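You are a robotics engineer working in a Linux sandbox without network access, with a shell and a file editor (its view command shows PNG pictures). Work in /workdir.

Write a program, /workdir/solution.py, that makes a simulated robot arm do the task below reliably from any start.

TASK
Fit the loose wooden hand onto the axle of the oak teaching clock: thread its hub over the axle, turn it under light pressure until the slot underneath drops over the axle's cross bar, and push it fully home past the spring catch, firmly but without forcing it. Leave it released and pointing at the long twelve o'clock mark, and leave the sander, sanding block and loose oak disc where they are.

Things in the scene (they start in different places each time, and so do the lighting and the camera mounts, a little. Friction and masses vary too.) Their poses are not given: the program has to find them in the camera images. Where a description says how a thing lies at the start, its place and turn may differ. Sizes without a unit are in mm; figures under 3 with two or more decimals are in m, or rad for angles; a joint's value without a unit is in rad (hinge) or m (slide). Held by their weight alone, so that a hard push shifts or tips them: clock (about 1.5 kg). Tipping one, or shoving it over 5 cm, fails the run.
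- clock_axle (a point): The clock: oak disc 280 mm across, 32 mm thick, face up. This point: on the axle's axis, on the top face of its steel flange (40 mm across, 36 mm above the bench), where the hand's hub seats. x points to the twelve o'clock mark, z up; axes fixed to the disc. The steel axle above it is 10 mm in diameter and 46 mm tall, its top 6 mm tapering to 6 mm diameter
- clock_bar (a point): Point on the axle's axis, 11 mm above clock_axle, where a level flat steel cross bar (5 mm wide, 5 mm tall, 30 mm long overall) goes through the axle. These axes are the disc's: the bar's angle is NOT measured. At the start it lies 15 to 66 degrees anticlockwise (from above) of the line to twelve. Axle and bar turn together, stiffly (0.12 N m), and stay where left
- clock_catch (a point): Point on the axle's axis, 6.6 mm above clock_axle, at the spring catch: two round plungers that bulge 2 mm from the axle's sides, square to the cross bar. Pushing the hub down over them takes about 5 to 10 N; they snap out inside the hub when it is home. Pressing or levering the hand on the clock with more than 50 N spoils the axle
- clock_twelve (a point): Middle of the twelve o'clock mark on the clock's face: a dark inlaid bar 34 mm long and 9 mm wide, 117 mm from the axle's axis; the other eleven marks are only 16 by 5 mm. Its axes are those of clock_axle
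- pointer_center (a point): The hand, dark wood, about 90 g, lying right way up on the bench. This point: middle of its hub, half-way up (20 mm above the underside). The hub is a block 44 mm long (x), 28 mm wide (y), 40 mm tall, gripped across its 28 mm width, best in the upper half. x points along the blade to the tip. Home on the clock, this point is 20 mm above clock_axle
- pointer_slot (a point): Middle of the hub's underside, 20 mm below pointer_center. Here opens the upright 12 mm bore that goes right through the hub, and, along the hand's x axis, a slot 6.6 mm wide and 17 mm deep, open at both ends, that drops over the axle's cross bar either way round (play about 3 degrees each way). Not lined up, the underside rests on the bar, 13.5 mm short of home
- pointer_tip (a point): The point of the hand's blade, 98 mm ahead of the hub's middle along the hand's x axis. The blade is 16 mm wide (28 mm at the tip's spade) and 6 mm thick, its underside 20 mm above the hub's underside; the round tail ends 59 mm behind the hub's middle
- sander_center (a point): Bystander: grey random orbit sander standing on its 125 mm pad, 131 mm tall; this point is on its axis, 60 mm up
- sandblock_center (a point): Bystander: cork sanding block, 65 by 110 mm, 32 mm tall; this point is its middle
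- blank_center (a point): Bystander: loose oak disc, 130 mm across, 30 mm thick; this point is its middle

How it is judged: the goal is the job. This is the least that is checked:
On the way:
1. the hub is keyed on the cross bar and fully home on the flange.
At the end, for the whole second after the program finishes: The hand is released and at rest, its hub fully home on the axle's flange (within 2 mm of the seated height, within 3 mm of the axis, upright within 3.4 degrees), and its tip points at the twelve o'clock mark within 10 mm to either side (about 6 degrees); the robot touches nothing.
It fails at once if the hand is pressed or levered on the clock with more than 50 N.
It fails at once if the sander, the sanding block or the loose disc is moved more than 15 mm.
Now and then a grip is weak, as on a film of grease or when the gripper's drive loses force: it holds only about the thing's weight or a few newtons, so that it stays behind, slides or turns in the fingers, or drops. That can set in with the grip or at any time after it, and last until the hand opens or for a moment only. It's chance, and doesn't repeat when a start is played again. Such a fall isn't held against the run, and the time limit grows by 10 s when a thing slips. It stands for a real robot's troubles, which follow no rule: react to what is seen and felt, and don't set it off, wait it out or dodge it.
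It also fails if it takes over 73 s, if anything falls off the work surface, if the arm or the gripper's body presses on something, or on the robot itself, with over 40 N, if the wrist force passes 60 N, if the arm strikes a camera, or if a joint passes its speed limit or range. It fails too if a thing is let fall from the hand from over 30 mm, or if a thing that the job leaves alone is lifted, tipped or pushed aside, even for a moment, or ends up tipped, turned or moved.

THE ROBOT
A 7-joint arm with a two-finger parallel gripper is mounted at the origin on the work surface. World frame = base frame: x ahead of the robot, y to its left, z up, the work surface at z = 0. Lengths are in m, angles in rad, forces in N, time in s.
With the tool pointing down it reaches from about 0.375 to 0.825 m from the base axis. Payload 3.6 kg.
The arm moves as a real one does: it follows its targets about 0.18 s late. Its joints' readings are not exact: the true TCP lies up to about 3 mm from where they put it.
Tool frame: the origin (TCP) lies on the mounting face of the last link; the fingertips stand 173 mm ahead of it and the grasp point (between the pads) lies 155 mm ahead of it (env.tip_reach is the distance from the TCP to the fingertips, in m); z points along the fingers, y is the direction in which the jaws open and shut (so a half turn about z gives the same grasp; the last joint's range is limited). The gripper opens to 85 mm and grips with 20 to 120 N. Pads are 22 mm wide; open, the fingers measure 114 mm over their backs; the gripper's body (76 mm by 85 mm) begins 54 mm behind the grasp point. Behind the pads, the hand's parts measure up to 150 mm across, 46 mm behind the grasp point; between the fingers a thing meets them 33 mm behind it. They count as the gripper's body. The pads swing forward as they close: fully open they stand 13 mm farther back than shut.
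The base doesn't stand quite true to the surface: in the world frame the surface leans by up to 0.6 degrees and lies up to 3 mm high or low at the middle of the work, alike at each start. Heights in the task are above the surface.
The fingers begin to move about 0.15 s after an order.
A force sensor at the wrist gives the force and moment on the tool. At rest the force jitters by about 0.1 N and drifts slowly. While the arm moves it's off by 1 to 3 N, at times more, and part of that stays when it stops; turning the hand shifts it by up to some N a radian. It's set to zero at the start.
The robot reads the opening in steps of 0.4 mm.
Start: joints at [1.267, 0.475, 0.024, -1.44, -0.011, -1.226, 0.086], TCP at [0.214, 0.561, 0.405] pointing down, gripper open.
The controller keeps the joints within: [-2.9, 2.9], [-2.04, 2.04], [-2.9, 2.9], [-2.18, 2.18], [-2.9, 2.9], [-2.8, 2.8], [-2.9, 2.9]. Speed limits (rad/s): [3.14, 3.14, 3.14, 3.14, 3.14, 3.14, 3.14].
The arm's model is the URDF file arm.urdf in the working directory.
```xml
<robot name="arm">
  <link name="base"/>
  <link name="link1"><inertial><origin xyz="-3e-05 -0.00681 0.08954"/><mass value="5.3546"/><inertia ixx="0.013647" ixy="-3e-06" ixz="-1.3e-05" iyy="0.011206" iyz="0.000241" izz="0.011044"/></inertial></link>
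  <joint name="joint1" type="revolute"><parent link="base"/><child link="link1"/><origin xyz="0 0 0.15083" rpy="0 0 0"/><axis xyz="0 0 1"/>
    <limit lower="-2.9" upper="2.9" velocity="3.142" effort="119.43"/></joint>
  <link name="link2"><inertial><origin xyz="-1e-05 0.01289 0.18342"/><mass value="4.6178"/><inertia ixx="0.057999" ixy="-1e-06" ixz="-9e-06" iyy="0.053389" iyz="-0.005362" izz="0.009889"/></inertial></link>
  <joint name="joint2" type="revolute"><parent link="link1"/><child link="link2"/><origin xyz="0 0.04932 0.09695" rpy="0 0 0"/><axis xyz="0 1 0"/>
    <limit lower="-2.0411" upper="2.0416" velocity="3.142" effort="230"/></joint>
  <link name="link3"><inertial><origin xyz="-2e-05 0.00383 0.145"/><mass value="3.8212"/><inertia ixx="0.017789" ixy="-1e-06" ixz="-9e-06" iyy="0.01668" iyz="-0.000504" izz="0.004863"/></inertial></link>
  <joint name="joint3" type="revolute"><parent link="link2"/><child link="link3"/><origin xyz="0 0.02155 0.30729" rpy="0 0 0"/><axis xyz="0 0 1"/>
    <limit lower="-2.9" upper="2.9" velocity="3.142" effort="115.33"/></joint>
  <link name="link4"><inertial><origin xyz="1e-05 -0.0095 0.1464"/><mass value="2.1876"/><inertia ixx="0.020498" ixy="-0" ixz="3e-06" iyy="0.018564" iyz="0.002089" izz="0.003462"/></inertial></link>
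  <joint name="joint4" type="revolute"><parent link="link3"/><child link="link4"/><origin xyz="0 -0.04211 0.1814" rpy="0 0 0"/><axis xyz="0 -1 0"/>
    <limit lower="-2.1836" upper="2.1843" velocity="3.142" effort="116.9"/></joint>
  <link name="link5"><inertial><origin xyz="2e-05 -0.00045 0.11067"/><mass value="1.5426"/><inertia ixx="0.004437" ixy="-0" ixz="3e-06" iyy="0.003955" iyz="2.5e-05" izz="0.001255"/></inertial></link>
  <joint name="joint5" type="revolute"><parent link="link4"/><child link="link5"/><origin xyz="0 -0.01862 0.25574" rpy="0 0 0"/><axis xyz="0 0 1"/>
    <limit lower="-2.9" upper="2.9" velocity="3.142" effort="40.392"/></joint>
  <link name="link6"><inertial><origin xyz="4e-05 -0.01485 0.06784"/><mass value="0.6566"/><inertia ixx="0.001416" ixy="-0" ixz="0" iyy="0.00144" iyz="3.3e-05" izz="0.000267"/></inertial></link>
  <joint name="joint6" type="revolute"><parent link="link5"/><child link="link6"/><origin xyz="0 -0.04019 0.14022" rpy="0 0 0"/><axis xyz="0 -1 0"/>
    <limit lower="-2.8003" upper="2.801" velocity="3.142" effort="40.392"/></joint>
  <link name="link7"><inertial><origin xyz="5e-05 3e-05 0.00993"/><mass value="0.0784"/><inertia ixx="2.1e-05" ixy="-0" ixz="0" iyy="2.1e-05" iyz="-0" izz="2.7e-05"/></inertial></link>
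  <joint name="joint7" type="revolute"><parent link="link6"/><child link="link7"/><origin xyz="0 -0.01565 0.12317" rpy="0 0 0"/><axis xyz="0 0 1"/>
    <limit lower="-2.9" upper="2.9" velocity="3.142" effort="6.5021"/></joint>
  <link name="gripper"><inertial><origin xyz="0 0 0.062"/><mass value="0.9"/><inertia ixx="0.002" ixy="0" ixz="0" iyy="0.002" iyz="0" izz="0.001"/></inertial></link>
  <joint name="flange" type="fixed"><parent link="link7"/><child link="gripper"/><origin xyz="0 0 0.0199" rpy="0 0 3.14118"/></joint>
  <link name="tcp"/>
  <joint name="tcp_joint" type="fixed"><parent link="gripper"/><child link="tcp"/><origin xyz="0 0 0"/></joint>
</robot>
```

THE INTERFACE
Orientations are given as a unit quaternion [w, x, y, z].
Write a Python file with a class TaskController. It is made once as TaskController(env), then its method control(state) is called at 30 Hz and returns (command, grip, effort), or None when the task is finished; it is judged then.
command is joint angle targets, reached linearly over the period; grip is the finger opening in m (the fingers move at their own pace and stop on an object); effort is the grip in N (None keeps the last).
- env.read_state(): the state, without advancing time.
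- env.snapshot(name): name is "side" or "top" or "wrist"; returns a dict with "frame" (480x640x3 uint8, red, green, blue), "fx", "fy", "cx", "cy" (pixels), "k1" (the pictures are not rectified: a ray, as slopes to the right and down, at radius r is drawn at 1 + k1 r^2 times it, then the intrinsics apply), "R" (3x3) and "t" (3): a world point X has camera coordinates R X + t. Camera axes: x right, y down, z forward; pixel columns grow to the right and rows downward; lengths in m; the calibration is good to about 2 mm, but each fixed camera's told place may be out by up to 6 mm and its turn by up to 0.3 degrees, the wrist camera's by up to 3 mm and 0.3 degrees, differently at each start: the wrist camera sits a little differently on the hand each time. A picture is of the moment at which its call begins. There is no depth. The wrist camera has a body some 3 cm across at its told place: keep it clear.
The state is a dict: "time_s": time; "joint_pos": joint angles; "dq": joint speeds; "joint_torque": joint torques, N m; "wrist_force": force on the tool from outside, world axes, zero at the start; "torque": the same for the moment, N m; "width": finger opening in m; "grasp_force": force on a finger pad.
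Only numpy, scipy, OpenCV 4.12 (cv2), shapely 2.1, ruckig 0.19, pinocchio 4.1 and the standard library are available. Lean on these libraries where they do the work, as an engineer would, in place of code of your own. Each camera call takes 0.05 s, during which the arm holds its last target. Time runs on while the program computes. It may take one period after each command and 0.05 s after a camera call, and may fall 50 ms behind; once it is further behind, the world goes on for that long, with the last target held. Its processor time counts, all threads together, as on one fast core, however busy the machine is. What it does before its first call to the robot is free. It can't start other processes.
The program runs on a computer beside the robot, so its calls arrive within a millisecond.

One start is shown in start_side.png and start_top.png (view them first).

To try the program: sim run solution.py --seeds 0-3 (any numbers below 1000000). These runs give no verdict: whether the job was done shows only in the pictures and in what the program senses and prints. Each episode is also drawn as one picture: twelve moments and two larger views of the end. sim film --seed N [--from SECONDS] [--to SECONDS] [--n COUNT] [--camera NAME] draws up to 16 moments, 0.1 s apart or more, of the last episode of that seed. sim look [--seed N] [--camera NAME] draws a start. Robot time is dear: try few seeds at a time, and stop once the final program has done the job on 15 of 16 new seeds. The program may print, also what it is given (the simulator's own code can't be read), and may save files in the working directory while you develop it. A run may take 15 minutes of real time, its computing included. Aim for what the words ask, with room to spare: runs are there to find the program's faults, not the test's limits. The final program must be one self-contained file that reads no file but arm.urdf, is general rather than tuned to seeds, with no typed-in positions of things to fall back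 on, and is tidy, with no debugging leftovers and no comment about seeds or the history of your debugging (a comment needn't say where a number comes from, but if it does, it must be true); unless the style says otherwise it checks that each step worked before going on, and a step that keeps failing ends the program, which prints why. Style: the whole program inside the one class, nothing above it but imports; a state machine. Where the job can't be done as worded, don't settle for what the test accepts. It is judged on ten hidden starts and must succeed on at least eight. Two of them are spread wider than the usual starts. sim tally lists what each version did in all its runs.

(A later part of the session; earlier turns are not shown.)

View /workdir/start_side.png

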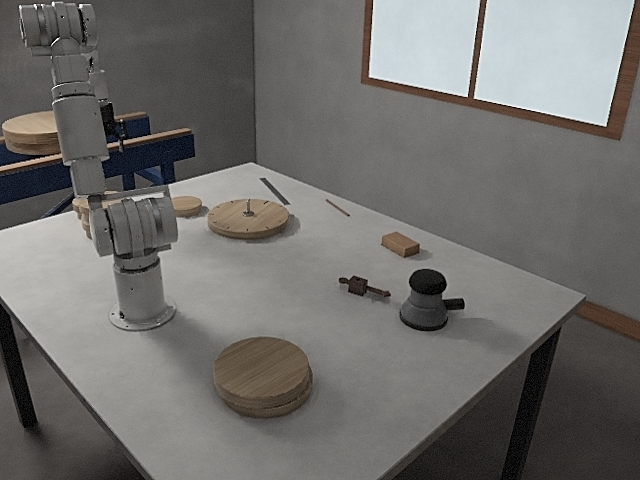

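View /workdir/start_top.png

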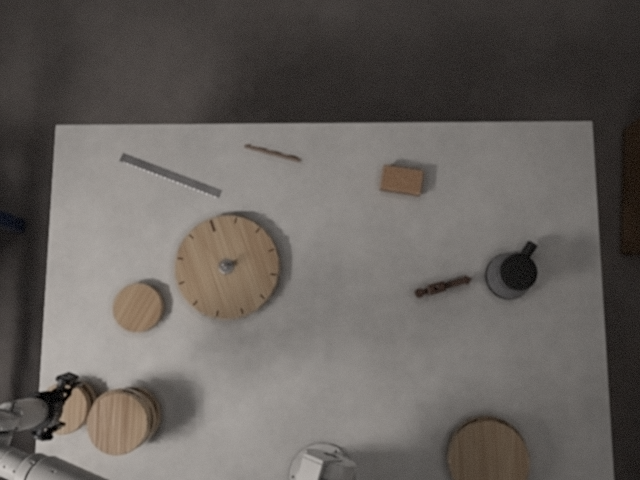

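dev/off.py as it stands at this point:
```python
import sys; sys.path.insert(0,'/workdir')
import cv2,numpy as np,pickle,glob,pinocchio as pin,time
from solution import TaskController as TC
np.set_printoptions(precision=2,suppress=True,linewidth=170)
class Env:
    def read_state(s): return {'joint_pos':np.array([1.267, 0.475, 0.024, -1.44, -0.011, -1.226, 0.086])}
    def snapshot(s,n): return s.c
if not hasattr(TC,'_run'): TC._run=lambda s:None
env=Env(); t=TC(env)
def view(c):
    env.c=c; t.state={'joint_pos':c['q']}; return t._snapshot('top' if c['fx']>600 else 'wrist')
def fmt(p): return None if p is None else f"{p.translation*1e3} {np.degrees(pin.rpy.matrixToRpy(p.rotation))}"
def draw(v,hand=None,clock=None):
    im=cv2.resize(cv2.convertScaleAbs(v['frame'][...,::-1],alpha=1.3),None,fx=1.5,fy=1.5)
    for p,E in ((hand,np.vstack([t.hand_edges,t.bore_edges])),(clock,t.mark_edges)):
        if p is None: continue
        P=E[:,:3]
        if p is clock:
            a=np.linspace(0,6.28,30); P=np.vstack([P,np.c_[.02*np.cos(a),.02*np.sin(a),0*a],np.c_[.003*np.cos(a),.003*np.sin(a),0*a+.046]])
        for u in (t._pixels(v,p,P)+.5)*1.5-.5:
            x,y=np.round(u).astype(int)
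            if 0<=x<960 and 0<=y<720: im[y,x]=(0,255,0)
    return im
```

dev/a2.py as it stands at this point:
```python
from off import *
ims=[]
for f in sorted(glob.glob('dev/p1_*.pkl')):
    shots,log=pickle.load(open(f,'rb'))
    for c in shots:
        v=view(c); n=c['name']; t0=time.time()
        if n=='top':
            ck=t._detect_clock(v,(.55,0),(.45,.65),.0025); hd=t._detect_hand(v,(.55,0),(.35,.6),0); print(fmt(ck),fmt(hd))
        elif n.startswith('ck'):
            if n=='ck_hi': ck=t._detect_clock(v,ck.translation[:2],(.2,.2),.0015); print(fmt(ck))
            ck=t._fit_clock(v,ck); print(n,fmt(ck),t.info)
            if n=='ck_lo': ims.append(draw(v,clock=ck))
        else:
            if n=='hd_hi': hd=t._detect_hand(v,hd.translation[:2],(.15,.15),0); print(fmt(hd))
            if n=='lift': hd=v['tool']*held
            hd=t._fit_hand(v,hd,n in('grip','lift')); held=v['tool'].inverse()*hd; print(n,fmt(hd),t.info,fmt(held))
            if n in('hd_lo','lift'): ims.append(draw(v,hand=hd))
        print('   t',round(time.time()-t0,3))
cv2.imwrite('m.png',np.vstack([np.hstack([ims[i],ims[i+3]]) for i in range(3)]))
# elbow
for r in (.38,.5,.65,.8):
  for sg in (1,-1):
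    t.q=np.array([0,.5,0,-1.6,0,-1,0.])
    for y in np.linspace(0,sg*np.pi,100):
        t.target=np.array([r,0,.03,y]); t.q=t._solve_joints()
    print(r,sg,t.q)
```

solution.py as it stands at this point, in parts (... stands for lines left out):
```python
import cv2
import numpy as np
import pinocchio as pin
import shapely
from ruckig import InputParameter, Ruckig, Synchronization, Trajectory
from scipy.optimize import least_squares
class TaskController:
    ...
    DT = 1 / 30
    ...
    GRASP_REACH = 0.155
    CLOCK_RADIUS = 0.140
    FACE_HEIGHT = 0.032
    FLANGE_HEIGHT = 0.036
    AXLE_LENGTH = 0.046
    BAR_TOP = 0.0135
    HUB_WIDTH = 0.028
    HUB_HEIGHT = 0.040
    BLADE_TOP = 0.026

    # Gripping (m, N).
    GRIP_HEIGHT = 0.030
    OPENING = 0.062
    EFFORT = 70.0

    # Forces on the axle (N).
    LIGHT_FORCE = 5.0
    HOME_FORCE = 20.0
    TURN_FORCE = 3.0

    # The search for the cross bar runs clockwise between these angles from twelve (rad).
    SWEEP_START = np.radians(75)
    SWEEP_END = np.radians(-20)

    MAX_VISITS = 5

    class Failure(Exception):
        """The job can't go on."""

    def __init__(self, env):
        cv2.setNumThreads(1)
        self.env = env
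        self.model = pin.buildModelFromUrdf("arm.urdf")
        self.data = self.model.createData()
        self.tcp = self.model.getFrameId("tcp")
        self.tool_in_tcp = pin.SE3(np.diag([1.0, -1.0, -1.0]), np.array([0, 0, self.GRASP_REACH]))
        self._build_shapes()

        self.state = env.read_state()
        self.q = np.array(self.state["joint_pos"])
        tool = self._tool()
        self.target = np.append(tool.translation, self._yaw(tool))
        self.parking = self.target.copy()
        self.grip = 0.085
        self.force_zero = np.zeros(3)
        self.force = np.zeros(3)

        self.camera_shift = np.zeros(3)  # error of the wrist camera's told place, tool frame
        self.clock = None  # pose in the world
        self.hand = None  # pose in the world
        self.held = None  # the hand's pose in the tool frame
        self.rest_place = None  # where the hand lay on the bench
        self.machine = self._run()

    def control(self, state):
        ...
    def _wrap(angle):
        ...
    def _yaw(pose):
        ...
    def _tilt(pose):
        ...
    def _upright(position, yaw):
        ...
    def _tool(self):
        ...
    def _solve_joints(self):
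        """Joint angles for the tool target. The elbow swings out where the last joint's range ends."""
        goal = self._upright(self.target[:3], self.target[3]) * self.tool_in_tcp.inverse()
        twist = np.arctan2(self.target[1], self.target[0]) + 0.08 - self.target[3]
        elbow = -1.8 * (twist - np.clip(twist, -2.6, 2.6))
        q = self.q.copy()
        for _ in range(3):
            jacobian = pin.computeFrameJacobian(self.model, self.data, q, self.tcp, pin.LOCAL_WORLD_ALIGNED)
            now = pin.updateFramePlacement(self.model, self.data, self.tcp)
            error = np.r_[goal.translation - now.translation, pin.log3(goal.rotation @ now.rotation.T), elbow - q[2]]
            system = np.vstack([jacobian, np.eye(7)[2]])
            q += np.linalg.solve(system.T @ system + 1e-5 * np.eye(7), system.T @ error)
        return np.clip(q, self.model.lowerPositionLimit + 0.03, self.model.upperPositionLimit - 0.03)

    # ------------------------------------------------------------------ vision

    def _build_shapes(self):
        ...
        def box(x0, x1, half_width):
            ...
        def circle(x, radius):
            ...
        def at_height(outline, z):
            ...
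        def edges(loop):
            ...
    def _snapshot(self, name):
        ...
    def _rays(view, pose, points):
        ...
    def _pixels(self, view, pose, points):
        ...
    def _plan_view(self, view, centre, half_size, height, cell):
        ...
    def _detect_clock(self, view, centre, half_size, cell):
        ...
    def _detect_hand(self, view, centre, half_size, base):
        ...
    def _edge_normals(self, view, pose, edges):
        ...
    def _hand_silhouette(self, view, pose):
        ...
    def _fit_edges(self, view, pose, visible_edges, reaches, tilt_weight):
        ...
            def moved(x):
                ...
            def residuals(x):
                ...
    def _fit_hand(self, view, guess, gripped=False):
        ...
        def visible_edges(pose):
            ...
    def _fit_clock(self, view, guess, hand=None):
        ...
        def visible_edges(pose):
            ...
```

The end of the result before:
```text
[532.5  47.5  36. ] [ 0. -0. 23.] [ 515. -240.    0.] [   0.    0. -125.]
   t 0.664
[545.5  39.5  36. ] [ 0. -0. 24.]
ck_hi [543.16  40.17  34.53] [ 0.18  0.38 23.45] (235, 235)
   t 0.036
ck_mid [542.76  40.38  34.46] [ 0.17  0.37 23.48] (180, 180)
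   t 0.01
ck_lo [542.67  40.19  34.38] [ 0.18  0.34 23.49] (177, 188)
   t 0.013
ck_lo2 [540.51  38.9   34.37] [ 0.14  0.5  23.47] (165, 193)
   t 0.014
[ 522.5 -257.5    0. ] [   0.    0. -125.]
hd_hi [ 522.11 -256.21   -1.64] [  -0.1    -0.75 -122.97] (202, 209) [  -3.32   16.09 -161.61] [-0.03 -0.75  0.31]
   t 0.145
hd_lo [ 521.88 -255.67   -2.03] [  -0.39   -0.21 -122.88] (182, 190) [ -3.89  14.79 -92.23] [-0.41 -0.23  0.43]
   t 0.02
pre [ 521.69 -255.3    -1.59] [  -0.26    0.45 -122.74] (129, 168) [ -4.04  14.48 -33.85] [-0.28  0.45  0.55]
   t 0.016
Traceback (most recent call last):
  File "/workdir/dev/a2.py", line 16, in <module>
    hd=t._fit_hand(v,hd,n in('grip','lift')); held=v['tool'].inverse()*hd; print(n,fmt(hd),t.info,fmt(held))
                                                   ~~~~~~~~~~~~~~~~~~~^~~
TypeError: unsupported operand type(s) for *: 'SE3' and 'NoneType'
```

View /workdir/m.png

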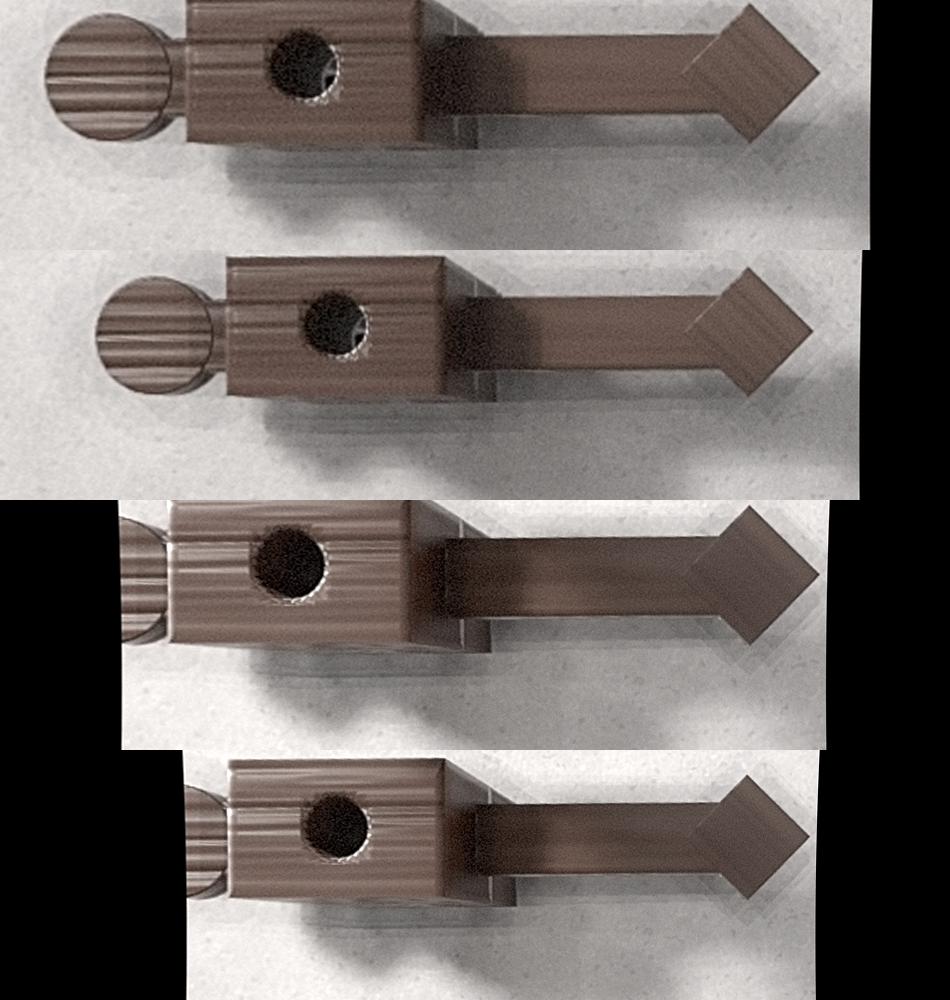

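```bash
cd /workdir; sed -i "s/            if n=='lift'/            if n=='grip': hd=v['tool']*t._upright(held.translation*[1,0,1],0)\n            if n=='lift'/" dev/a2.py; python3 dev/a2.py
```

View /workdir/m.png

```text
[532.5  47.5  36. ] [ 0. -0. 23.] [ 515. -240.    0.] [   0.    0. -125.]
   t 0.599
[545.5  39.5  36. ] [ 0. -0. 24.]
ck_hi [543.16  40.17  34.53] [ 0.18  0.38 23.45] (235, 235)
   t 0.032
ck_mid [542.76  40.38  34.46] [ 0.17  0.37 23.48] (180, 180)
   t 0.01
ck_lo [542.67  40.19  34.38] [ 0.18  0.34 23.49] (177, 188)
   t 0.013
ck_lo2 [540.51  38.9   34.37] [ 0.14  0.5  23.47] (165, 193)
   t 0.013
[ 522.5 -257.5    0. ] [   0.    0. -125.]
hd_hi [ 522.11 -256.21   -1.64] [  -0.1    -0.75 -122.97] (202, 209) [  -3.32   16.09 -161.61] [-0.03 -0.75  0.31]
   t 0.133
hd_lo [ 521.88 -255.67   -2.03] [  -0.39   -0.21 -122.88] (182, 190) [ -3.89  14.79 -92.23] [-0.41 -0.23  0.43]
   t 0.019
pre [ 521.69 -255.3    -1.59] [  -0.26    0.45 -122.74] (129, 168) [ -4.04  14.48 -33.85] [-0.28  0.45  0.55]
   t 0.016
grip [ 512.18 -249.07   -1.8 ] [   0.25    0.05 -123.18] (143, 148) [ -3.87   1.87 -34.08] [0.03 0.04 0.05]
   t 0.02
lift [ 510.66 -248.57   15.63] [  -0.03   -0.13 -123.18] (145, 148) [ -3.83   1.83 -34.27] [-0.01 -0.08  0.06]
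   t 0.021
[437.5  -7.5  36. ] [  0.   0. -20.] [ 552.5 -230.     0. ] [   0.    0. -155.]
   t 0.618
[431.  -8.  36.] [  0.   0. -21.]
ck_hi [432.08  -7.9   34.6 ] [ -0.28   0.39 -20.92] (265, 265)
   t 0.03
ck_mid [431.64  -7.29  34.77] [ -0.3    0.25 -20.89] (172, 203)
   t 0.01
ck_lo [431.5   -7.24  34.68] [ -0.27   0.3  -20.89] (152, 186)
   t 0.014
ck_lo2 [432.57  -7.47  34.65] [ -0.05   0.28 -20.88] (166, 184)
   t 0.011
[ 545. -230.    0.] [   0.    0. -155.]
hd_hi [ 543.43 -230.82   -3.02] [   0.41   -0.78 -153.09] (213, 229) [  -4.68   -1.33 -163.03] [ 0.4  -0.79  0.37]
   t 0.138
hd_lo [ 543.36 -230.53   -3.05] [   0.19   -0.53 -153.04] (215, 220) [ -5.56  -2.45 -93.29] [ 0.17 -0.54  0.52]
   t 0.022
pre [ 543.38 -230.07   -2.85] [  -0.22    0.23 -152.97] (163, 169) [ -5.58  -2.66 -35.1 ] [-0.23  0.21  0.56]
   t 0.017
grip [ 545.33 -232.32   -3.1 ] [   0.17   -0.12 -153.68] (107, 116) [ -5.48  -0.54 -35.33] [ 0.03 -0.27 -0.2 ]
   t 0.017
lift [ 544.06 -231.77   14.5 ] [  -0.02   -0.1  -153.7 ] (108, 117) [ -5.57  -0.58 -35.33] [ 0.   -0.09 -0.19]
   t 0.021
0.38 1 [-0.57  0.41  0.83 -2.15 -0.68 -0.49 -2.3 ]
0.38 -1 [ 0.78  1.02 -1.12 -2.01  1.18 -0.98  2.16]
0.5 1 [-0.55  0.58  0.83 -2.15 -0.68 -0.7  -2.39]
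0.5 -1 [ 0.68  1.13 -1.12 -1.7   1.14 -1.11  2.32]
0.65 1 [-0.47  0.8   0.83 -1.7  -0.71 -0.96 -2.51]
0.65 -1 [ 0.51  1.26 -1.12 -1.25  1.12 -1.26  2.54]
0.8 1 [-0.32  1.06  0.83 -1.1  -0.74 -1.26 -2.7 ]
0.8 -1 [ 0.28  1.41 -1.12 -0.66  1.11 -1.44  2.83]
```

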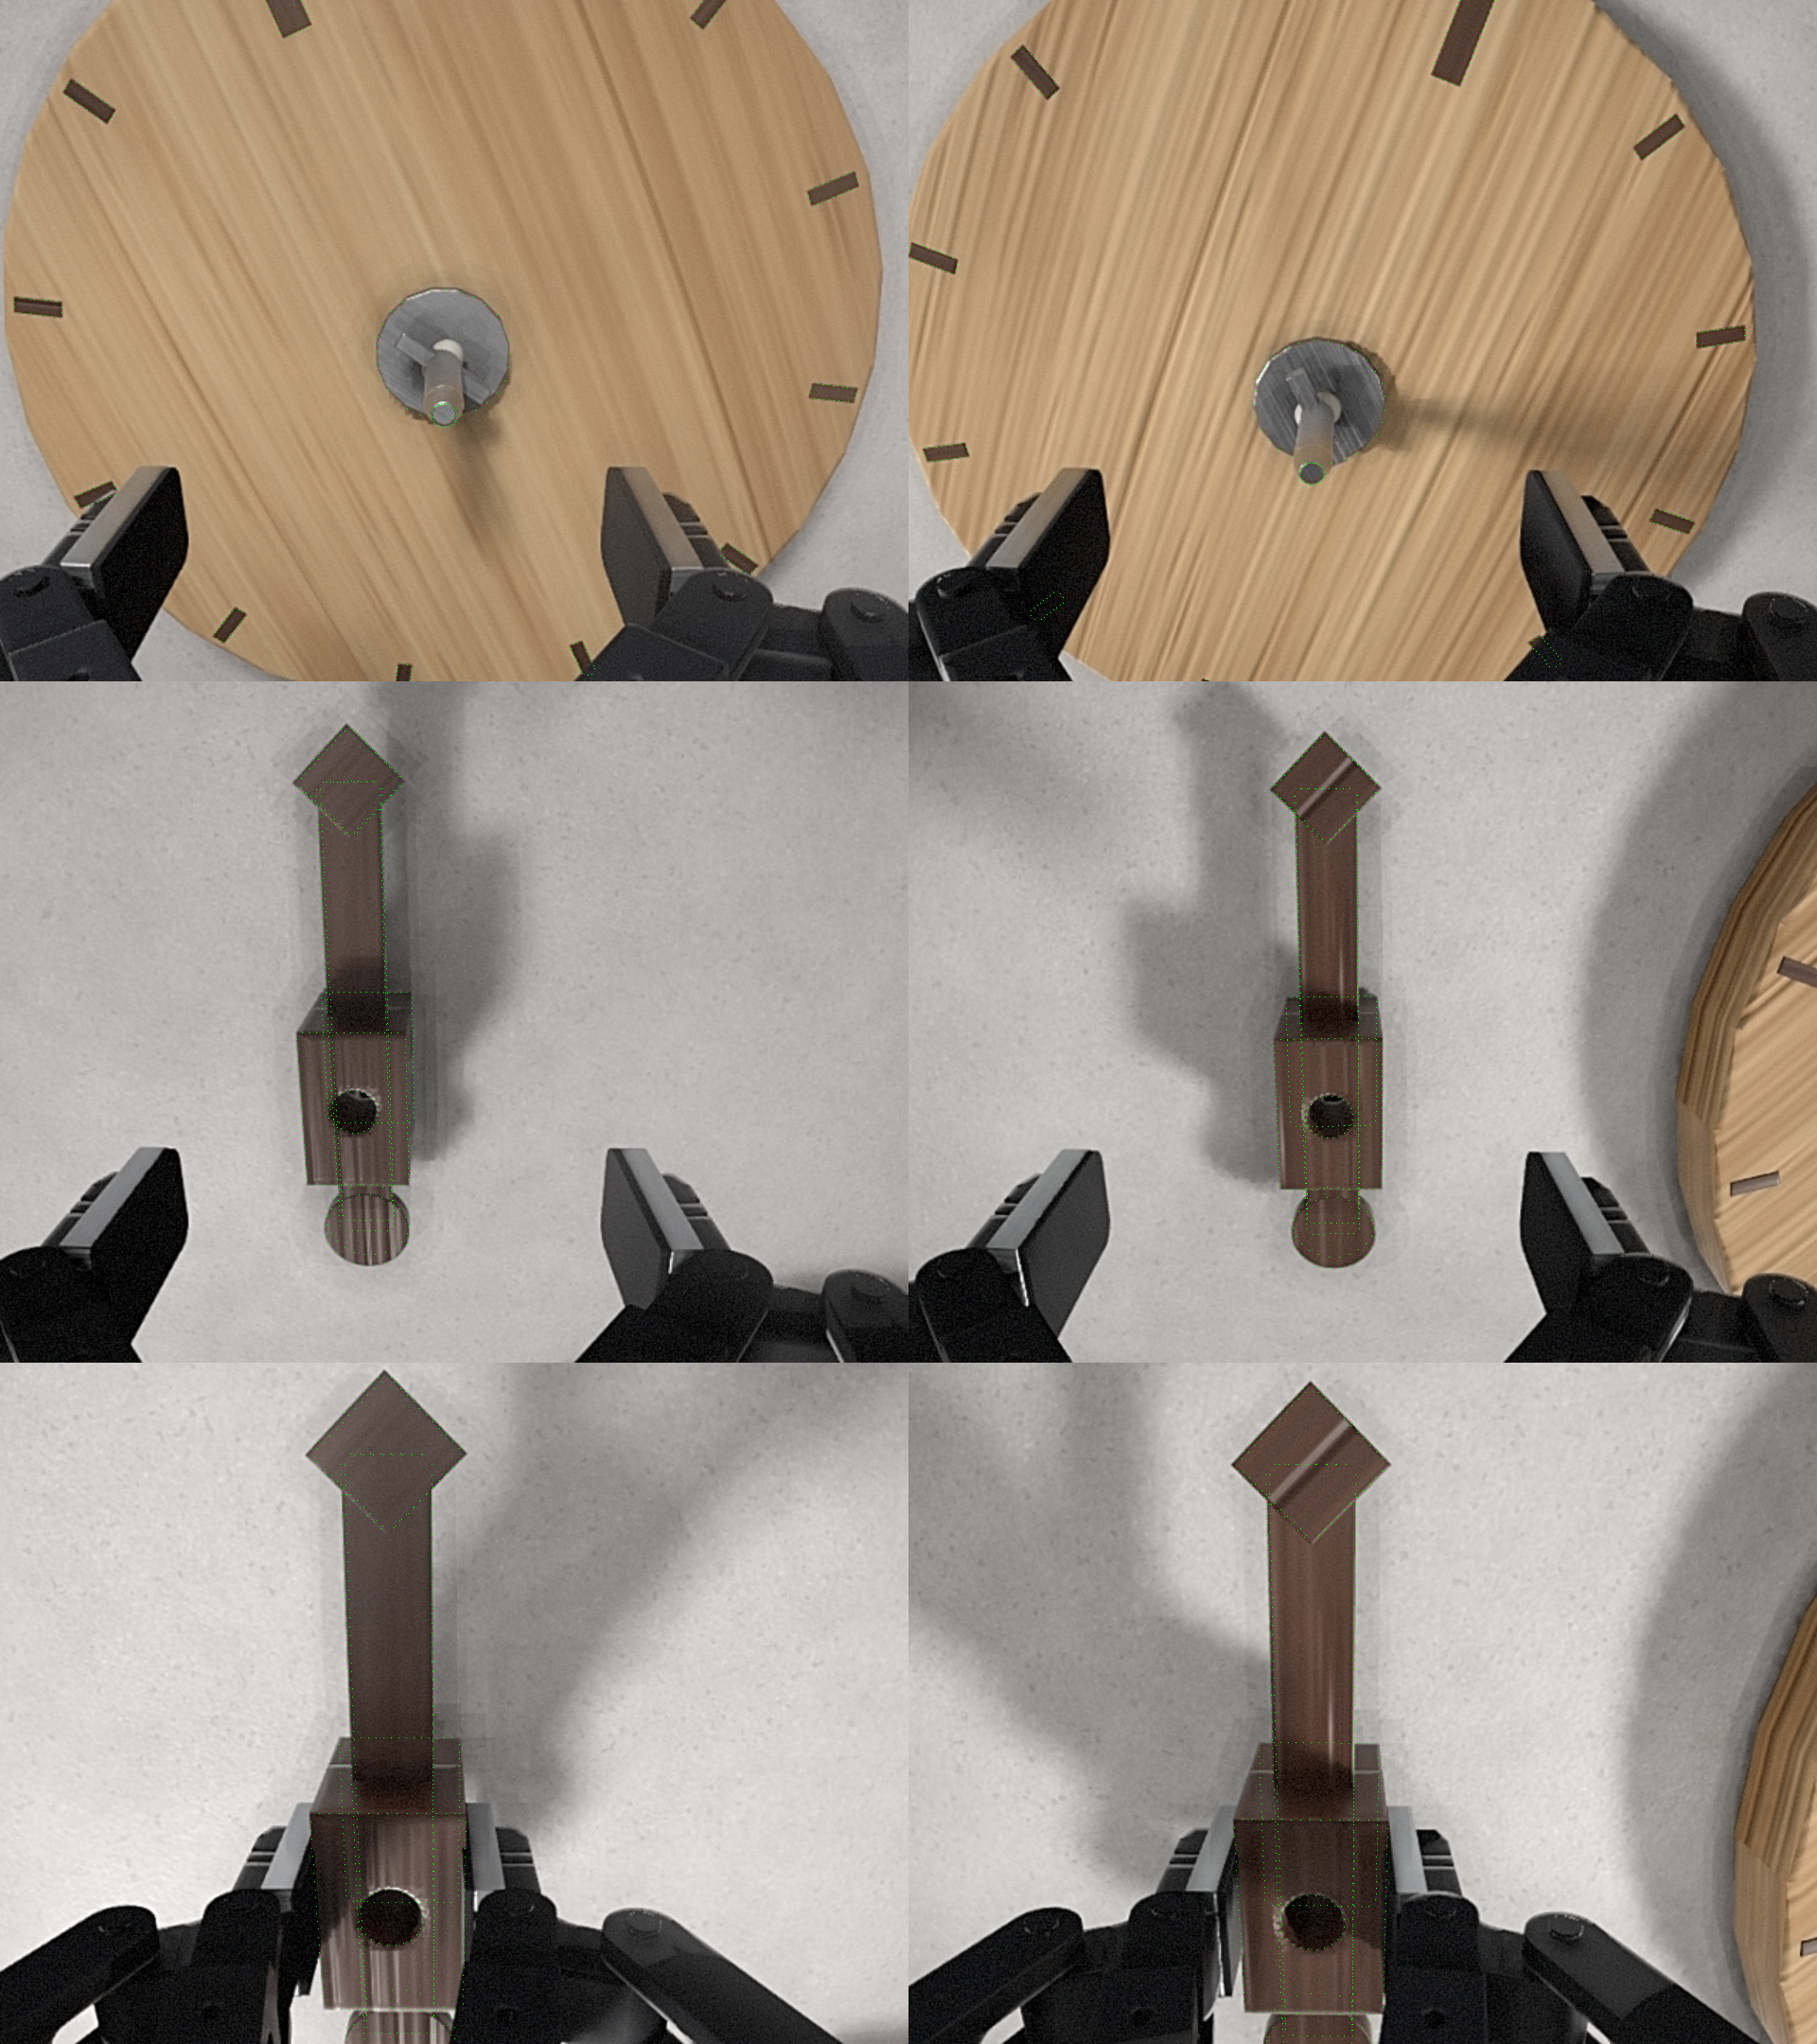

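```bash
cd /workdir; cat > dev/states.txt <<'E'
    # ------------------------------------------------------------------ states

    def _run(self):
        state, visits = self._survey, {}
        try:
            while state is not None:
                name = state.__name__.strip("_").replace("_", " ")
                visits[name] = visits.get(name, 0) + 1
                if visits[name] > self.MAX_VISITS:
                    raise self.Failure(f"the step '{name}' keeps failing")
                self._say(name)
                state = yield from state()
        except self.Failure as why:
            self._say(f"GIVING UP: {why}")

    def _say(self, text):
        print(f"{self.state['time_s']:5.1f} s  {text}")

    def _survey(self):
        """Finds the clock and the hand roughly with the top camera, the arm standing aside."""
        yield from self._move([*self.target[:2], self.parking[2], self.target[3]])
        yield from self._move(self.parking)
        view = self._snapshot("top")
        clock = self._detect_clock(view, (0.55, 0.0), (0.45, 0.70), 0.003)
        hand = self._detect_hand(view, (0.55, 0.0), (0.35, 0.65), 0.0)
        if clock is None or hand is None:
            self._say("the top camera doesn't show the " + ("clock" if clock is None else "hand"))
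            yield from self._wait(0.3)
            return self._survey
        self.clock, self.hand = clock, hand
        return self._measure_clock

    def _measure_clock(self):
        """Measures the clock from close by. Two views a quarter turn apart also reveal how far the
        wrist camera sits from its told place."""
        centre = self.clock.translation[:2]
        yaw = self._facing(centre, self._yaw(self.clock) + self.SWEEP_START)
        yield from self._move([*(centre + 0.03 * np.array([np.cos(yaw), np.sin(yaw)])), 0.25, yaw])
        yield from self._wait(0.3)
        view = self._snapshot("wrist")
        clock = self._detect_clock(view, centre, (0.2, 0.2), 0.0015)
        clock = clock and self._fit_clock(view, clock)
        places, turns = [], []
        for angle in (yaw, yaw - np.pi / 2):
            if clock is None:
                break
            yield from self._move([*clock.translation[:2], 0.135, angle])
            yield from self._wait(self.SETTLE)
            view = self._snapshot("wrist")
            clock = self._fit_clock(view, clock)
            places.append(clock and clock.translation[:2].copy())
            turns.append(view["tool"].rotation[:2, :2].copy())
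        if clock is None:
            self._say("the clock's marks don't fit")
            return self._survey
        shift = np.linalg.solve(turns[0] - turns[1], places[0] - places[1])
        self.camera_shift[:2] += shift
        self.clock = self._upright([*(-turns[1] @ shift), 0.0], 0.0) * clock
        return self._find_hand

    def _find_hand(self):
        """Measures the hand from above, wherever it stands: on the bench, the clock or the axle."""
        self.grip = self.OPENING
        place = self.hand.translation[:2]
        yaw = self._facing(place, self._yaw(self.hand))
        if self.target[2] < 0.13:
            yield from self._move([*self.target[:2], self.VIEW_HEIGHT, self.target[3]])
        yield from self._move([*place, self.VIEW_HEIGHT, yaw])
        yield from self._wait(self.SETTLE)
        view = self._snapshot("wrist")
        for base in (0.0, self.FACE_HEIGHT + 0.008):
            hand = self._detect_hand(view, place, (0.2, 0.2), base)
            hand = hand and self._fit_hand(view, hand)
            if hand is not None:
                break
        else:
            self._say("no upright hand in view")
            return self._survey
        self.hand = hand
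        relative = view["tool"].actInv(hand)
        centred = np.hypot(*relative.translation[:2]) < 0.025 and abs(self._yaw(relative)) < 0.25
        return self._grasp if centred else self._find_hand

    def _grasp(self):
        """Closes the fingers across the upper half of the hub."""
        for speed in (0.25, 0.05):
            place = self.hand.act(np.array([0.0, 0.0, self.GRIP_HEIGHT]))
            yaw = self.target[3] + self._wrap(self._yaw(self.hand) - self.target[3])
            yield from self._move([*place, yaw], speed)
            yield from self._wait(self.SETTLE)
            view = self._snapshot("wrist")
            hand = self._fit_hand(view, self.hand)
            if hand is None:
                return self._find_hand
            self.hand = hand
            if np.linalg.norm(view["tool"].actInv(hand).translation + [0, 0, self.GRIP_HEIGHT]) < 0.0015:
                break
        yield from self._zero_force()
        self.grip = 0.0
        yield from self._wait(0.8)
        self.held = self._tool().actInv(self.hand)
        if not self._look_at_grip():
            self._say("the hub isn't between the fingers")
            return self._let_go
        if self._on_axle():
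            return self._turn if self._is_home() else self._key
        self.rest_place = self.rest_place or self.hand.copy()
        return self._lift

    def _lift(self):
        """Lifts the hand a little and checks that it has come along."""
        yield from self._move(self.target + [0, 0, 0.012, 0], 0.06)
        yield from self._wait(0.35)
        if not self._look_at_grip() or self.slipped:
            self._say("the hand hasn't come along")
            return self._let_go
        return self._set_down if self._tilt(self.held) > self.MAX_TILT else self._carry

    def _carry(self):
        """Takes the hand to above the axle, turning it only once it is clear of where it lay."""
        hover = self._tool_for(self.AXLE_LENGTH + self.HOVER, self.SWEEP_START)
        start = np.array([*self.target[:2], hover[2], self.target[3]])
        clear = start + np.append((hover - start)[:3] * 0.35, 0.0)
        for goal in (start, clear, hover):
            yield from self._move(goal, 0.3, while_holding=True)
        return self._align if self._holding() else self._let_go

    def _align(self):
        """Brings the bore over the axle, with both measured in the same picture."""
        for _ in range(4):
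            yield from self._wait(self.SETTLE)
            if not self._look_at_grip():
                return self._set_down if self._holding() else self._let_go
            if self._tilt(self.held) > self.MAX_TILT:
                self._say("the hand has tilted in the fingers")
                return self._set_down
            miss = (self.clock.act(np.array([0, 0, 0.03])) - self.hand.act(np.array([0, 0, 0.01])))[:2]
            self.target[:2] += miss
            if np.linalg.norm(miss) < 0.0008:
                return self._thread
        return self._align

    def _thread(self):
        """Lowers the hub over the axle, slowly past the tip, to just above the cross bar."""
        yield from self._zero_force()
        for gap, speed in ((self.AXLE_LENGTH + 0.002, 0.025), (self.AXLE_LENGTH - 0.008, 0.008),
                           (self.BAR_TOP + 0.003, 0.015)):
            blocked = yield from self._descend(self._height_for(gap), speed)
            if blocked:
                break
        yield from self._wait(0.3)
        if not self._look_at_grip():
            return self._let_go
        if not self._on_axle():
            self._say("the hub has missed the axle")
            yield from self._move([*self.target[:2], self._height_for(self.AXLE_LENGTH + self.HOVER), self.target[3]], 0.05)
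            return self._align
        if self.slipped:
            return self._let_go
        return self._thread if self._gap() > self.BAR_TOP + 0.006 else self._key

    def _key(self):
        """Rests the hub on the cross bar and turns it under light pressure until the slot drops."""
        dropped = self._height_for(self.BAR_TOP - 0.002)
        if self.target[2] > dropped:
            yield from self._descend(dropped, 0.003)
        end = self._yaw_for(self.SWEEP_END)
        while self.target[2] > dropped and self.target[3] > end and self._holding():
            resting = self.force[2] > 0.4 * self.LIGHT_FORCE
            self._comply(self.LIGHT_FORCE, -self.SWEEP_RATE if resting else 0.0, 0.0 if resting else 0.001)
            yield
        yield from self._wait(0.2)
        if not self._look_at_grip() or self.slipped:
            return self._let_go
        if self._gap() < self.BAR_TOP - 0.001:
            return self._press
        self._say("the slot hasn't dropped")
        return self._key

    def _press(self):
        """Pushes the hub past the spring catch until it stands firmly on the flange."""
        floor = self._height_for(-0.003)
        firm = 0.0
        while firm < 0.3 and self.target[2] > floor and self._holding():
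            self._comply(self.HOME_FORCE)
            firm = firm + self.DT if self.force[2] > 0.85 * self.HOME_FORCE else 0.0
            yield
        if not self._look_at_grip() or self.slipped:
            return self._let_go
        self._say(f"pushed with {self.force[2]:.0f} N to {self._gap() * 1000:.1f} mm above the flange")
        return self._turn if self._is_home() else self._let_go

    def _turn(self):
        """Eases the push and turns the hand, and the axle with it, to twelve."""
        goal = self._yaw_for(0.0)
        while abs(goal - self.target[3]) > 0.002 and self._holding():
            rate = np.clip(6.0 * (goal - self.target[3]), -0.5, 0.5)
            self._comply(self.TURN_FORCE, rate if self.force[2] < 0.5 * self.HOME_FORCE else 0.0)
            yield
        yield from self._wait(0.3)
        if not self._look_at_grip() or self.slipped:
            return self._let_go
        return self._turn if abs(self._dial_angle()) > np.radians(1.0) else self._let_go

    def _set_down(self):
        """Stands the hand back where it lay, to take it afresh."""
        place = self.rest_place.translation
        yaw = self._facing(place, self._yaw(self.rest_place))
        if np.linalg.norm(self.target[:2] - place[:2]) > 0.01:
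            top = self._height_for(self.AXLE_LENGTH + self.HOVER)
            for goal in ([*self.target[:2], top, self.target[3]], [*place[:2], top, yaw]):
                yield from self._move(goal, 0.3, while_holding=True)
        height = place[2] - self.held.translation[2]
        margin = 0.004 + 0.05 * np.sin(self._tilt(self.held))
        yield from self._move([*self.target[:2], height + margin, self.target[3]], 0.15, while_holding=True)
        yield from self._wait(0.3)
        yield from self._zero_force()
        yield from self._descend(height, 0.008)
        return self._let_go

    def _let_go(self):
        """Opens the fingers, backs off a little and looks at where the hand has been left."""
        self.grip = self.OPENING
        yield from self._wait(0.6)
        guess = self._tool() * self.held
        yield from self._move(self.target + [0, 0, 0.045, 0], 0.15)
        yield from self._wait(self.SETTLE)
        view = self._snapshot("wrist")
        hand = self._fit_hand(view, guess) or self._fit_hand(view, self.hand)
        if hand is None:
            self.hand = guess
            return self._find_hand
        self.hand = hand
        self.clock = self._fit_clock(view, self.clock, hand) or self.clock
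        if self._is_home() and abs(self._dial_angle()) < np.radians(2.5):
            self._say(f"done: {self._gap() * 1000:.1f} mm above the flange, tilted "
                      f"{np.degrees(self._tilt(self.clock.actInv(hand))):.1f} deg, "
                      f"{np.degrees(self._dial_angle()):.1f} deg from twelve")
            return None
        return self._grasp

    # ------------------------------------------------------------------ the hand on the clock

    def _holding(self):
        return abs(self.state["width"] - self.HUB_WIDTH) < 0.004

    def _look_at_grip(self):
        """Measures the gripped hand, and the clock if it is beneath. False if the hand isn't there."""
        if not self._holding():
            return False
        view = self._snapshot("wrist")
        for slide in (0.0, -0.006, 0.006, -0.012, 0.012, -0.018):
            guess = view["tool"] * self._upright([0, 0, slide], 0.0) * self.held
            hand = self._fit_hand(view, guess, gripped=True)
            if hand is not None:
                break
        else:
            return False
        held = view["tool"].actInv(hand)
        change = self.held.actInv(held)
        self.slipped = np.linalg.norm(change.translation) > 0.002 or self._tilt(change) > self.MAX_TILT
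        if self.slipped:
            self._say(f"the hand has moved {np.linalg.norm(change.translation) * 1000:.1f} mm in the fingers")
        self.hand, self.held = hand, held
        if np.linalg.norm((hand.translation - self.clock.translation)[:2]) < 0.03:
            self.clock = self._fit_clock(view, self.clock, hand) or self.clock
        return True

    def _gap(self):
        """Height of the hub's underside above the flange when last seen."""
        return self.clock.actInv(self.hand).translation[2]

    def _dial_angle(self):
        return self._yaw(self.clock.actInv(self.hand))

    def _on_axle(self):
        off_axis = np.hypot(*self.clock.actInv(self.hand).translation[:2])
        return off_axis < 0.004 and self._gap() < self.AXLE_LENGTH - 0.005

    def _is_home(self):
        return self._on_axle() and self._gap() < 0.0013

    def _height_for(self, gap):
        """Tool height that puts the gripped hub's underside `gap` above the flange."""
        return self.clock.translation[2] + gap - self.held.translation[2]

    def _yaw_for(self, angle):
        """Tool yaw that points the gripped hand `angle` anticlockwise of twelve."""
        return self._facing(self.clock.translation, self._yaw(self.clock) + angle - self._yaw(self.held))

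    def _tool_for(self, gap, angle):
        yaw = self._yaw_for(angle)
        place = self.clock.translation - self._upright(np.zeros(3), yaw).act(self.held.translation)
        return np.array([*place[:2], self._height_for(gap), yaw])

    # ------------------------------------------------------------------ motion

    def _facing(self, place, yaw):
        """The equivalent of `yaw` that lies within the last joint's range at `place`."""
        ahead = np.arctan2(place[1], place[0])
        return ahead + self._wrap(yaw - ahead)

    def _wait(self, seconds):
        for _ in range(round(seconds / self.DT)):
            yield

    def _zero_force(self):
        readings = []
        for _ in range(5):
            yield
            readings.append(self.state["wrist_force"])
        self.force_zero, self.force = np.mean(readings, axis=0), np.zeros(3)

    def _move(self, goal, speed=0.4, while_holding=False):
        """A straight, jerk-limited move of the tool, optionally given up when the hand is lost."""
        if np.allclose(goal, self.target, atol=1e-5):
            return
        request = InputParameter(4)
        request.current_position, request.target_position = list(self.target), list(goal)
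        request.max_velocity = [speed] * 3 + [1.8]
        request.max_acceleration = [1.2] * 3 + [5.0]
        request.max_jerk = [8.0] * 3 + [30.0]
        request.synchronization = Synchronization.Phase
        path = Trajectory(4)
        Ruckig(4).calculate(request, path)
        for time in np.arange(self.DT, path.duration + self.DT, self.DT):
            if while_holding and not self._holding():
                return
            self.target = np.array(path.at_time(min(time, path.duration))[0])
            yield

    def _give_way(self):
        """Lets the tool drift with any sideways force."""
        size = np.linalg.norm(self.force[:2])
        if size > self.SIDE_DEADBAND:
            self.target[:2] += self.force[:2] * (1 - self.SIDE_DEADBAND / size) * self.SIDE_GAIN * self.DT

    def _descend(self, height, speed):
        """Lowers the tool to `height`. Returns True if it meets something and stops there."""
        while self.target[2] > height:
            if self.force[2] > self.TOUCH_FORCE:
                self.target[2] = self._tool().translation[2]
                return True
            self.target[2] = max(height, self.target[2] - speed * self.DT)
            self._give_way()
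            yield
        return False

    def _comply(self, push, turn_rate=0.0, sink=0.0):
        """One period of pressing down with `push` while turning about the hub's bore."""
        bore = self._upright(self.target[:3], self.target[3]).act(self.held.translation)
        self.target[3] += turn_rate * self.DT
        self.target[:3] = bore - self._upright(np.zeros(3), self.target[3]).act(self.held.translation)
        self.target[2] -= (self.PUSH_GAIN * (push - self.force[2]) + sink) * self.DT
        self._give_way()
E
python3 - <<'E'
s=open('solution.py').read()
s=s.replace("    #STATES\n",open('dev/states.txt').read())
s=s.replace("OPENING = 0.062","OPENING = 0.050")
s=s.replace("    EFFORT = 70.0\n","    EFFORT = 70.0\n    MAX_TILT = np.radians(2.0)\n")
s=s.replace("    TURN_FORCE = 3.0\n","""    TURN_FORCE = 3.0
    TOUCH_FORCE = 3.5
    SIDE_DEADBAND = 1.5
    PUSH_GAIN = 0.00012  # m/s per N
    SIDE_GAIN = 0.0003  # m/s per N
""")
s=s.replace("    MAX_VISITS = 5\n","""    SWEEP_RATE = np.radians(12)

    VIEW_HEIGHT = 0.17
    HOVER = 0.014  # of the hub above the axle's tip
    SETTLE = 0.45  # s
    MAX_VISITS = 6
""").replace("-20)\n\n    SWEEP_RATE","-20)\n    SWEEP_RATE")
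s=s.replace("        self.rest_place = None","        self.slipped = False  # whether it had moved in the fingers when last seen\n        self.rest_place = None")
a=s.index("        twist = np.arctan2"); b=s.index("        return np.clip(q, self.model")
s=s[:a]+'''        q = self.q.copy()
        easy = np.array([9, 9, 0, 2.05, 9, 9, 2.6])
        weights = np.array([0, 0, 1, 100, 0, 0, 30])
        for _ in range(3):
            jacobian = pin.computeFrameJacobian(self.model, self.data, q, self.tcp, pin.LOCAL_WORLD_ALIGNED)
            now = pin.updateFramePlacement(self.model, self.data, self.tcp)
            error = np.r_[goal.translation - now.translation, pin.log3(goal.rotation @ now.rotation.T)]
            q += jacobian.T @ np.linalg.solve(jacobian @ jacobian.T + 1e-5 * np.eye(6), error)
            free = np.linalg.svd(jacobian)[2][-1]
            strain = weights * (q - np.clip(q, -easy, easy))
            q -= free * np.clip(free @ strain / (free ** 2 @ (weights * (np.abs(q) >= easy)) + 0.3), -0.02, 0.02)
'''+s[b:]
open('solution.py','w').write(s)
E
cat > dev/a3.py <<'E'
from off import *
for r in (.38,.42,.5,.65,.75,.8):
  for sg in (1,-1):
    t.q=np.array([0,.5,0,-1.6,0,-1,0.]); Q=[]
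    for y in np.r_[np.zeros(10),np.linspace(0,sg*np.pi,60),np.full(20,sg*np.pi)]:
        t.target=np.array([r,0,.03,y]); t.q=t._solve_joints(); Q.append(t.q)
    t.state={'joint_pos':t.q}; T=t._tool()
    print(r,sg,t.q,(T.translation-t.target[:3])*1e3,round(t._wrap(t._yaw(T)-y),3),np.abs(np.diff(Q[10:],axis=0)).max(0)*30)
E
python3 dev/a3.py
cat > dev/wrap.txt <<'E'


import pickle as _pk
_Base = TaskController
class TaskController(_Base):
    def __init__(s, env):
        s.log=[]; s.shots=[]; s.name=''
        super().__init__(env)
    def _say(s,t):
        s.name=t; super()._say(t)
    def _snapshot(s,n):
        v=super()._snapshot(n)
        c={k:v[k] for k in ('frame','fx','fy','cx','cy','k1','R','t')}; c.update(q=s.state['joint_pos'],name=s.name,time=s.state['time_s'],shift=s.camera_shift.copy(),fits=[])
        s.shots.append(c); return v
    def _fit_edges(s,view,pose,vis,reaches,tw):
        r=super()._fit_edges(view,pose,vis,reaches,tw)
        s.shots[-1]['fits'].append(('hand' if tw<50 else 'clock',pose.homogeneous.copy(),r[0].homogeneous.copy(),r[1],r[2])); return r
    def control(s,st):
        r=super().control(st)
        s.log.append((st,s.target.copy(),s.force.copy(),s.name,s._tool().translation.copy(),None if s.held is None else s._height_for(0),None if s.clock is None else s._yaw(s.clock)))
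        if r is None or len(s.log)%300==0 :
            if r is None or DUMP: _pk.dump((s.shots,s.log),open(f'dev/r_{int(abs(s.shots[0]["t"][0])*1e6)}.pkl','wb'))
        if r is None: print('log',int(abs(s.shots[0]["t"][0])*1e6),'shift',s.camera_shift*1e3)
        return r
DUMP=True
E
cat > dev/go.sh <<'E'
cd /workdir; cat solution.py dev/wrap.txt > dev/run.py; sim run dev/run.py --seeds $1
E
cat > dev/lg.py <<'E'
from off import *
shots,log=pickle.load(open(f'dev/r_{sys.argv[1]}.pkl','rb'))
t0,t1,k=float(sys.argv[2]),float(sys.argv[3]),int(sys.argv[4])
for st,tg,F,nm,p,h,cy in log[::k]:
    if t0<=st['time_s']<=t1: print(f"{st['time_s']:.2f} {nm[:8]:8s} gap cmd {(tg[2]-(h or 0))*1e3:.2f} is {(p[2]-(h or 0))*1e3:.2f} ang {np.degrees(tg[3]-(cy or 0)):.1f} xy",tg[:2]*1e3,'F',F,'M',st['torque'],round(st['width']*1e3,1),round(st['grasp_force']))
for c in shots:
    t.state={'joint_pos':c['q']}; T=t._tool(); hd=None
    for k,g,p,a,n in c['fits']:
        p=pin.SE3(p)
        if k=='hand': hd=p
        print(f"{c['time']:.1f} {c['name'][:10]:10s} {k:5s} {a}/{n}",fmt(p),'held '+fmt(T.actInv(p)) if k=='hand' else ('rel '+fmt(p.actInv(hd)) if hd else ''))
E
```

```text
0.38 1 [-0.01  0.42  0.16 -2.15 -0.17 -0.42 -2.85] [99.35 11.25 34.04] -0.012 [0.89 0.67 1.27 0.31 1.4  0.64 2.1 ]
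0.38 -1 [ 0.59  0.69 -0.67 -2.08  0.74 -0.62  2.54] [0. 0. 0.] 0.0 [0.87 0.68 1.28 0.34 1.45 0.66 1.6 ]
0.42 1 [-0.1   0.46  0.26 -2.15 -0.24 -0.48 -2.79] [49.1   4.69 16.55] -0.009 [1.03 0.4  1.26 0.35 1.32 0.3  1.6 ]
0.42 -1 [ 0.54  0.71 -0.62 -1.99  0.67 -0.66  2.62] [0. 0. 0.] 0.0 [0.88 0.62 1.3  0.35 1.44 0.57 1.6 ]
0.5 1 [-0.28  0.55  0.48 -2.07 -0.43 -0.62 -2.65] [0. 0. 0.] 0.0 [1.14 0.25 1.46 0.39 1.34 0.13 1.6 ]
0.5 -1 [ 0.52  0.84 -0.68 -1.77  0.71 -0.8   2.63] [-0.  0.  0.] 0.0 [1.02 0.6  1.38 0.39 1.42 0.53 1.6 ]
0.65 1 [-0.34  0.77  0.63 -1.66 -0.55 -0.9  -2.63] [ 0. -0. -0.] -0.0 [1.   0.27 1.5  0.41 1.37 0.26 1.6 ]
0.65 -1 [ 0.46  1.12 -0.86 -1.29  0.86 -1.11  2.66] [ 0.  0. -0.] 0.0 [0.86 0.58 1.44 0.4  1.42 0.53 1.6 ]
0.75 1 [-0.35  0.96  0.77 -1.32 -0.68 -1.14 -2.65] [ 0. -0.  0.] 0.0 [0.83 0.27 1.51 0.42 1.39 0.34 1.6 ]
0.75 -1 [ 0.37  1.34 -1.08 -0.89  1.07 -1.36  2.73] [-0. -0. -0.] 0.0 [0.68 0.54 1.51 0.41 1.52 0.49 1.6 ]
0.8 1 [-0.35  1.07  0.89 -1.11 -0.79 -1.28 -2.67] [-0.  0.  0.] 0.0 [0.71 0.27 1.51 0.43 1.39 0.39 1.6 ]
0.8 -1 [ 0.28  1.43 -1.18 -0.65  1.18 -1.46  2.82] [ 0. -0.  0.] 0.0 [0.54 0.53 1.73 0.4  1.73 0.4  1.6 ]
```

```bash
cd /workdir; python3 - <<'E'
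s=open('solution.py').read()
s=s.replace('''        """The equivalent of `yaw` that lies within the last joint's range at `place`."""
        ahead = np.arctan2(place[1], place[0])
''','''        """The equivalent of `yaw` that the arm can take at `place`; near its base it turns further clockwise."""
        ahead = np.arctan2(place[1], place[0]) - max(0.0, 0.7 - np.hypot(place[0], place[1]))
''')
open('solution.py','w').write(s)
E
bash dev/go.sh 1
```

```text
seed 1: ran (67.83 s, 0.72 s of it while the program computed)
  peaks (forces smoothed over 0.04 s; joint_speed as a share of its limit): {'wrist_N': 21.49, 'joint_speed': 0.58}
  printed:
      0.0 s  survey
      0.0 s  measure clock
      5.8 s  find hand
      8.1 s  grasp
     10.7 s  lift
     11.5 s  carry
     15.7 s  align
     16.7 s  thread
     20.4 s  key
     26.8 s  press
     33.5 s  pushed with 19 N to 3.4 mm above the flange
     33.5 s  let go
     35.2 s  grasp
     37.3 s  key
     37.6 s  press
     39.5 s  pushed with 20 N to 2.3 mm above the flange
     39.5 s  let go
     41.3 s  grasp
     43.4 s  key
     43.6 s  press
     45.4 s  pushed with 20 N to 3.8 mm above the flange
     45.4 s  let go
     47.1 s  grasp
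     49.2 s  key
     49.5 s  press
     51.2 s  pushed with 20 N to 9.4 mm above the flange
     51.2 s  let go
     53.0 s  grasp
     55.1 s  key
     55.3 s  press
     57.1 s  pushed with 20 N to 9.8 mm above the flange
     57.1 s  let go
     58.8 s  grasp
     60.9 s  turn
     64.7 s  let go
     66.4 s  done: -9.2 mm above the flange, tilted 3.8 deg, 1.6 deg from twelve
    log 26743 shift [0.19939363 2.09787204 0.        ]
seed 1 drawn, picture: /workdir/pics/film_5_1.png
1 run
```

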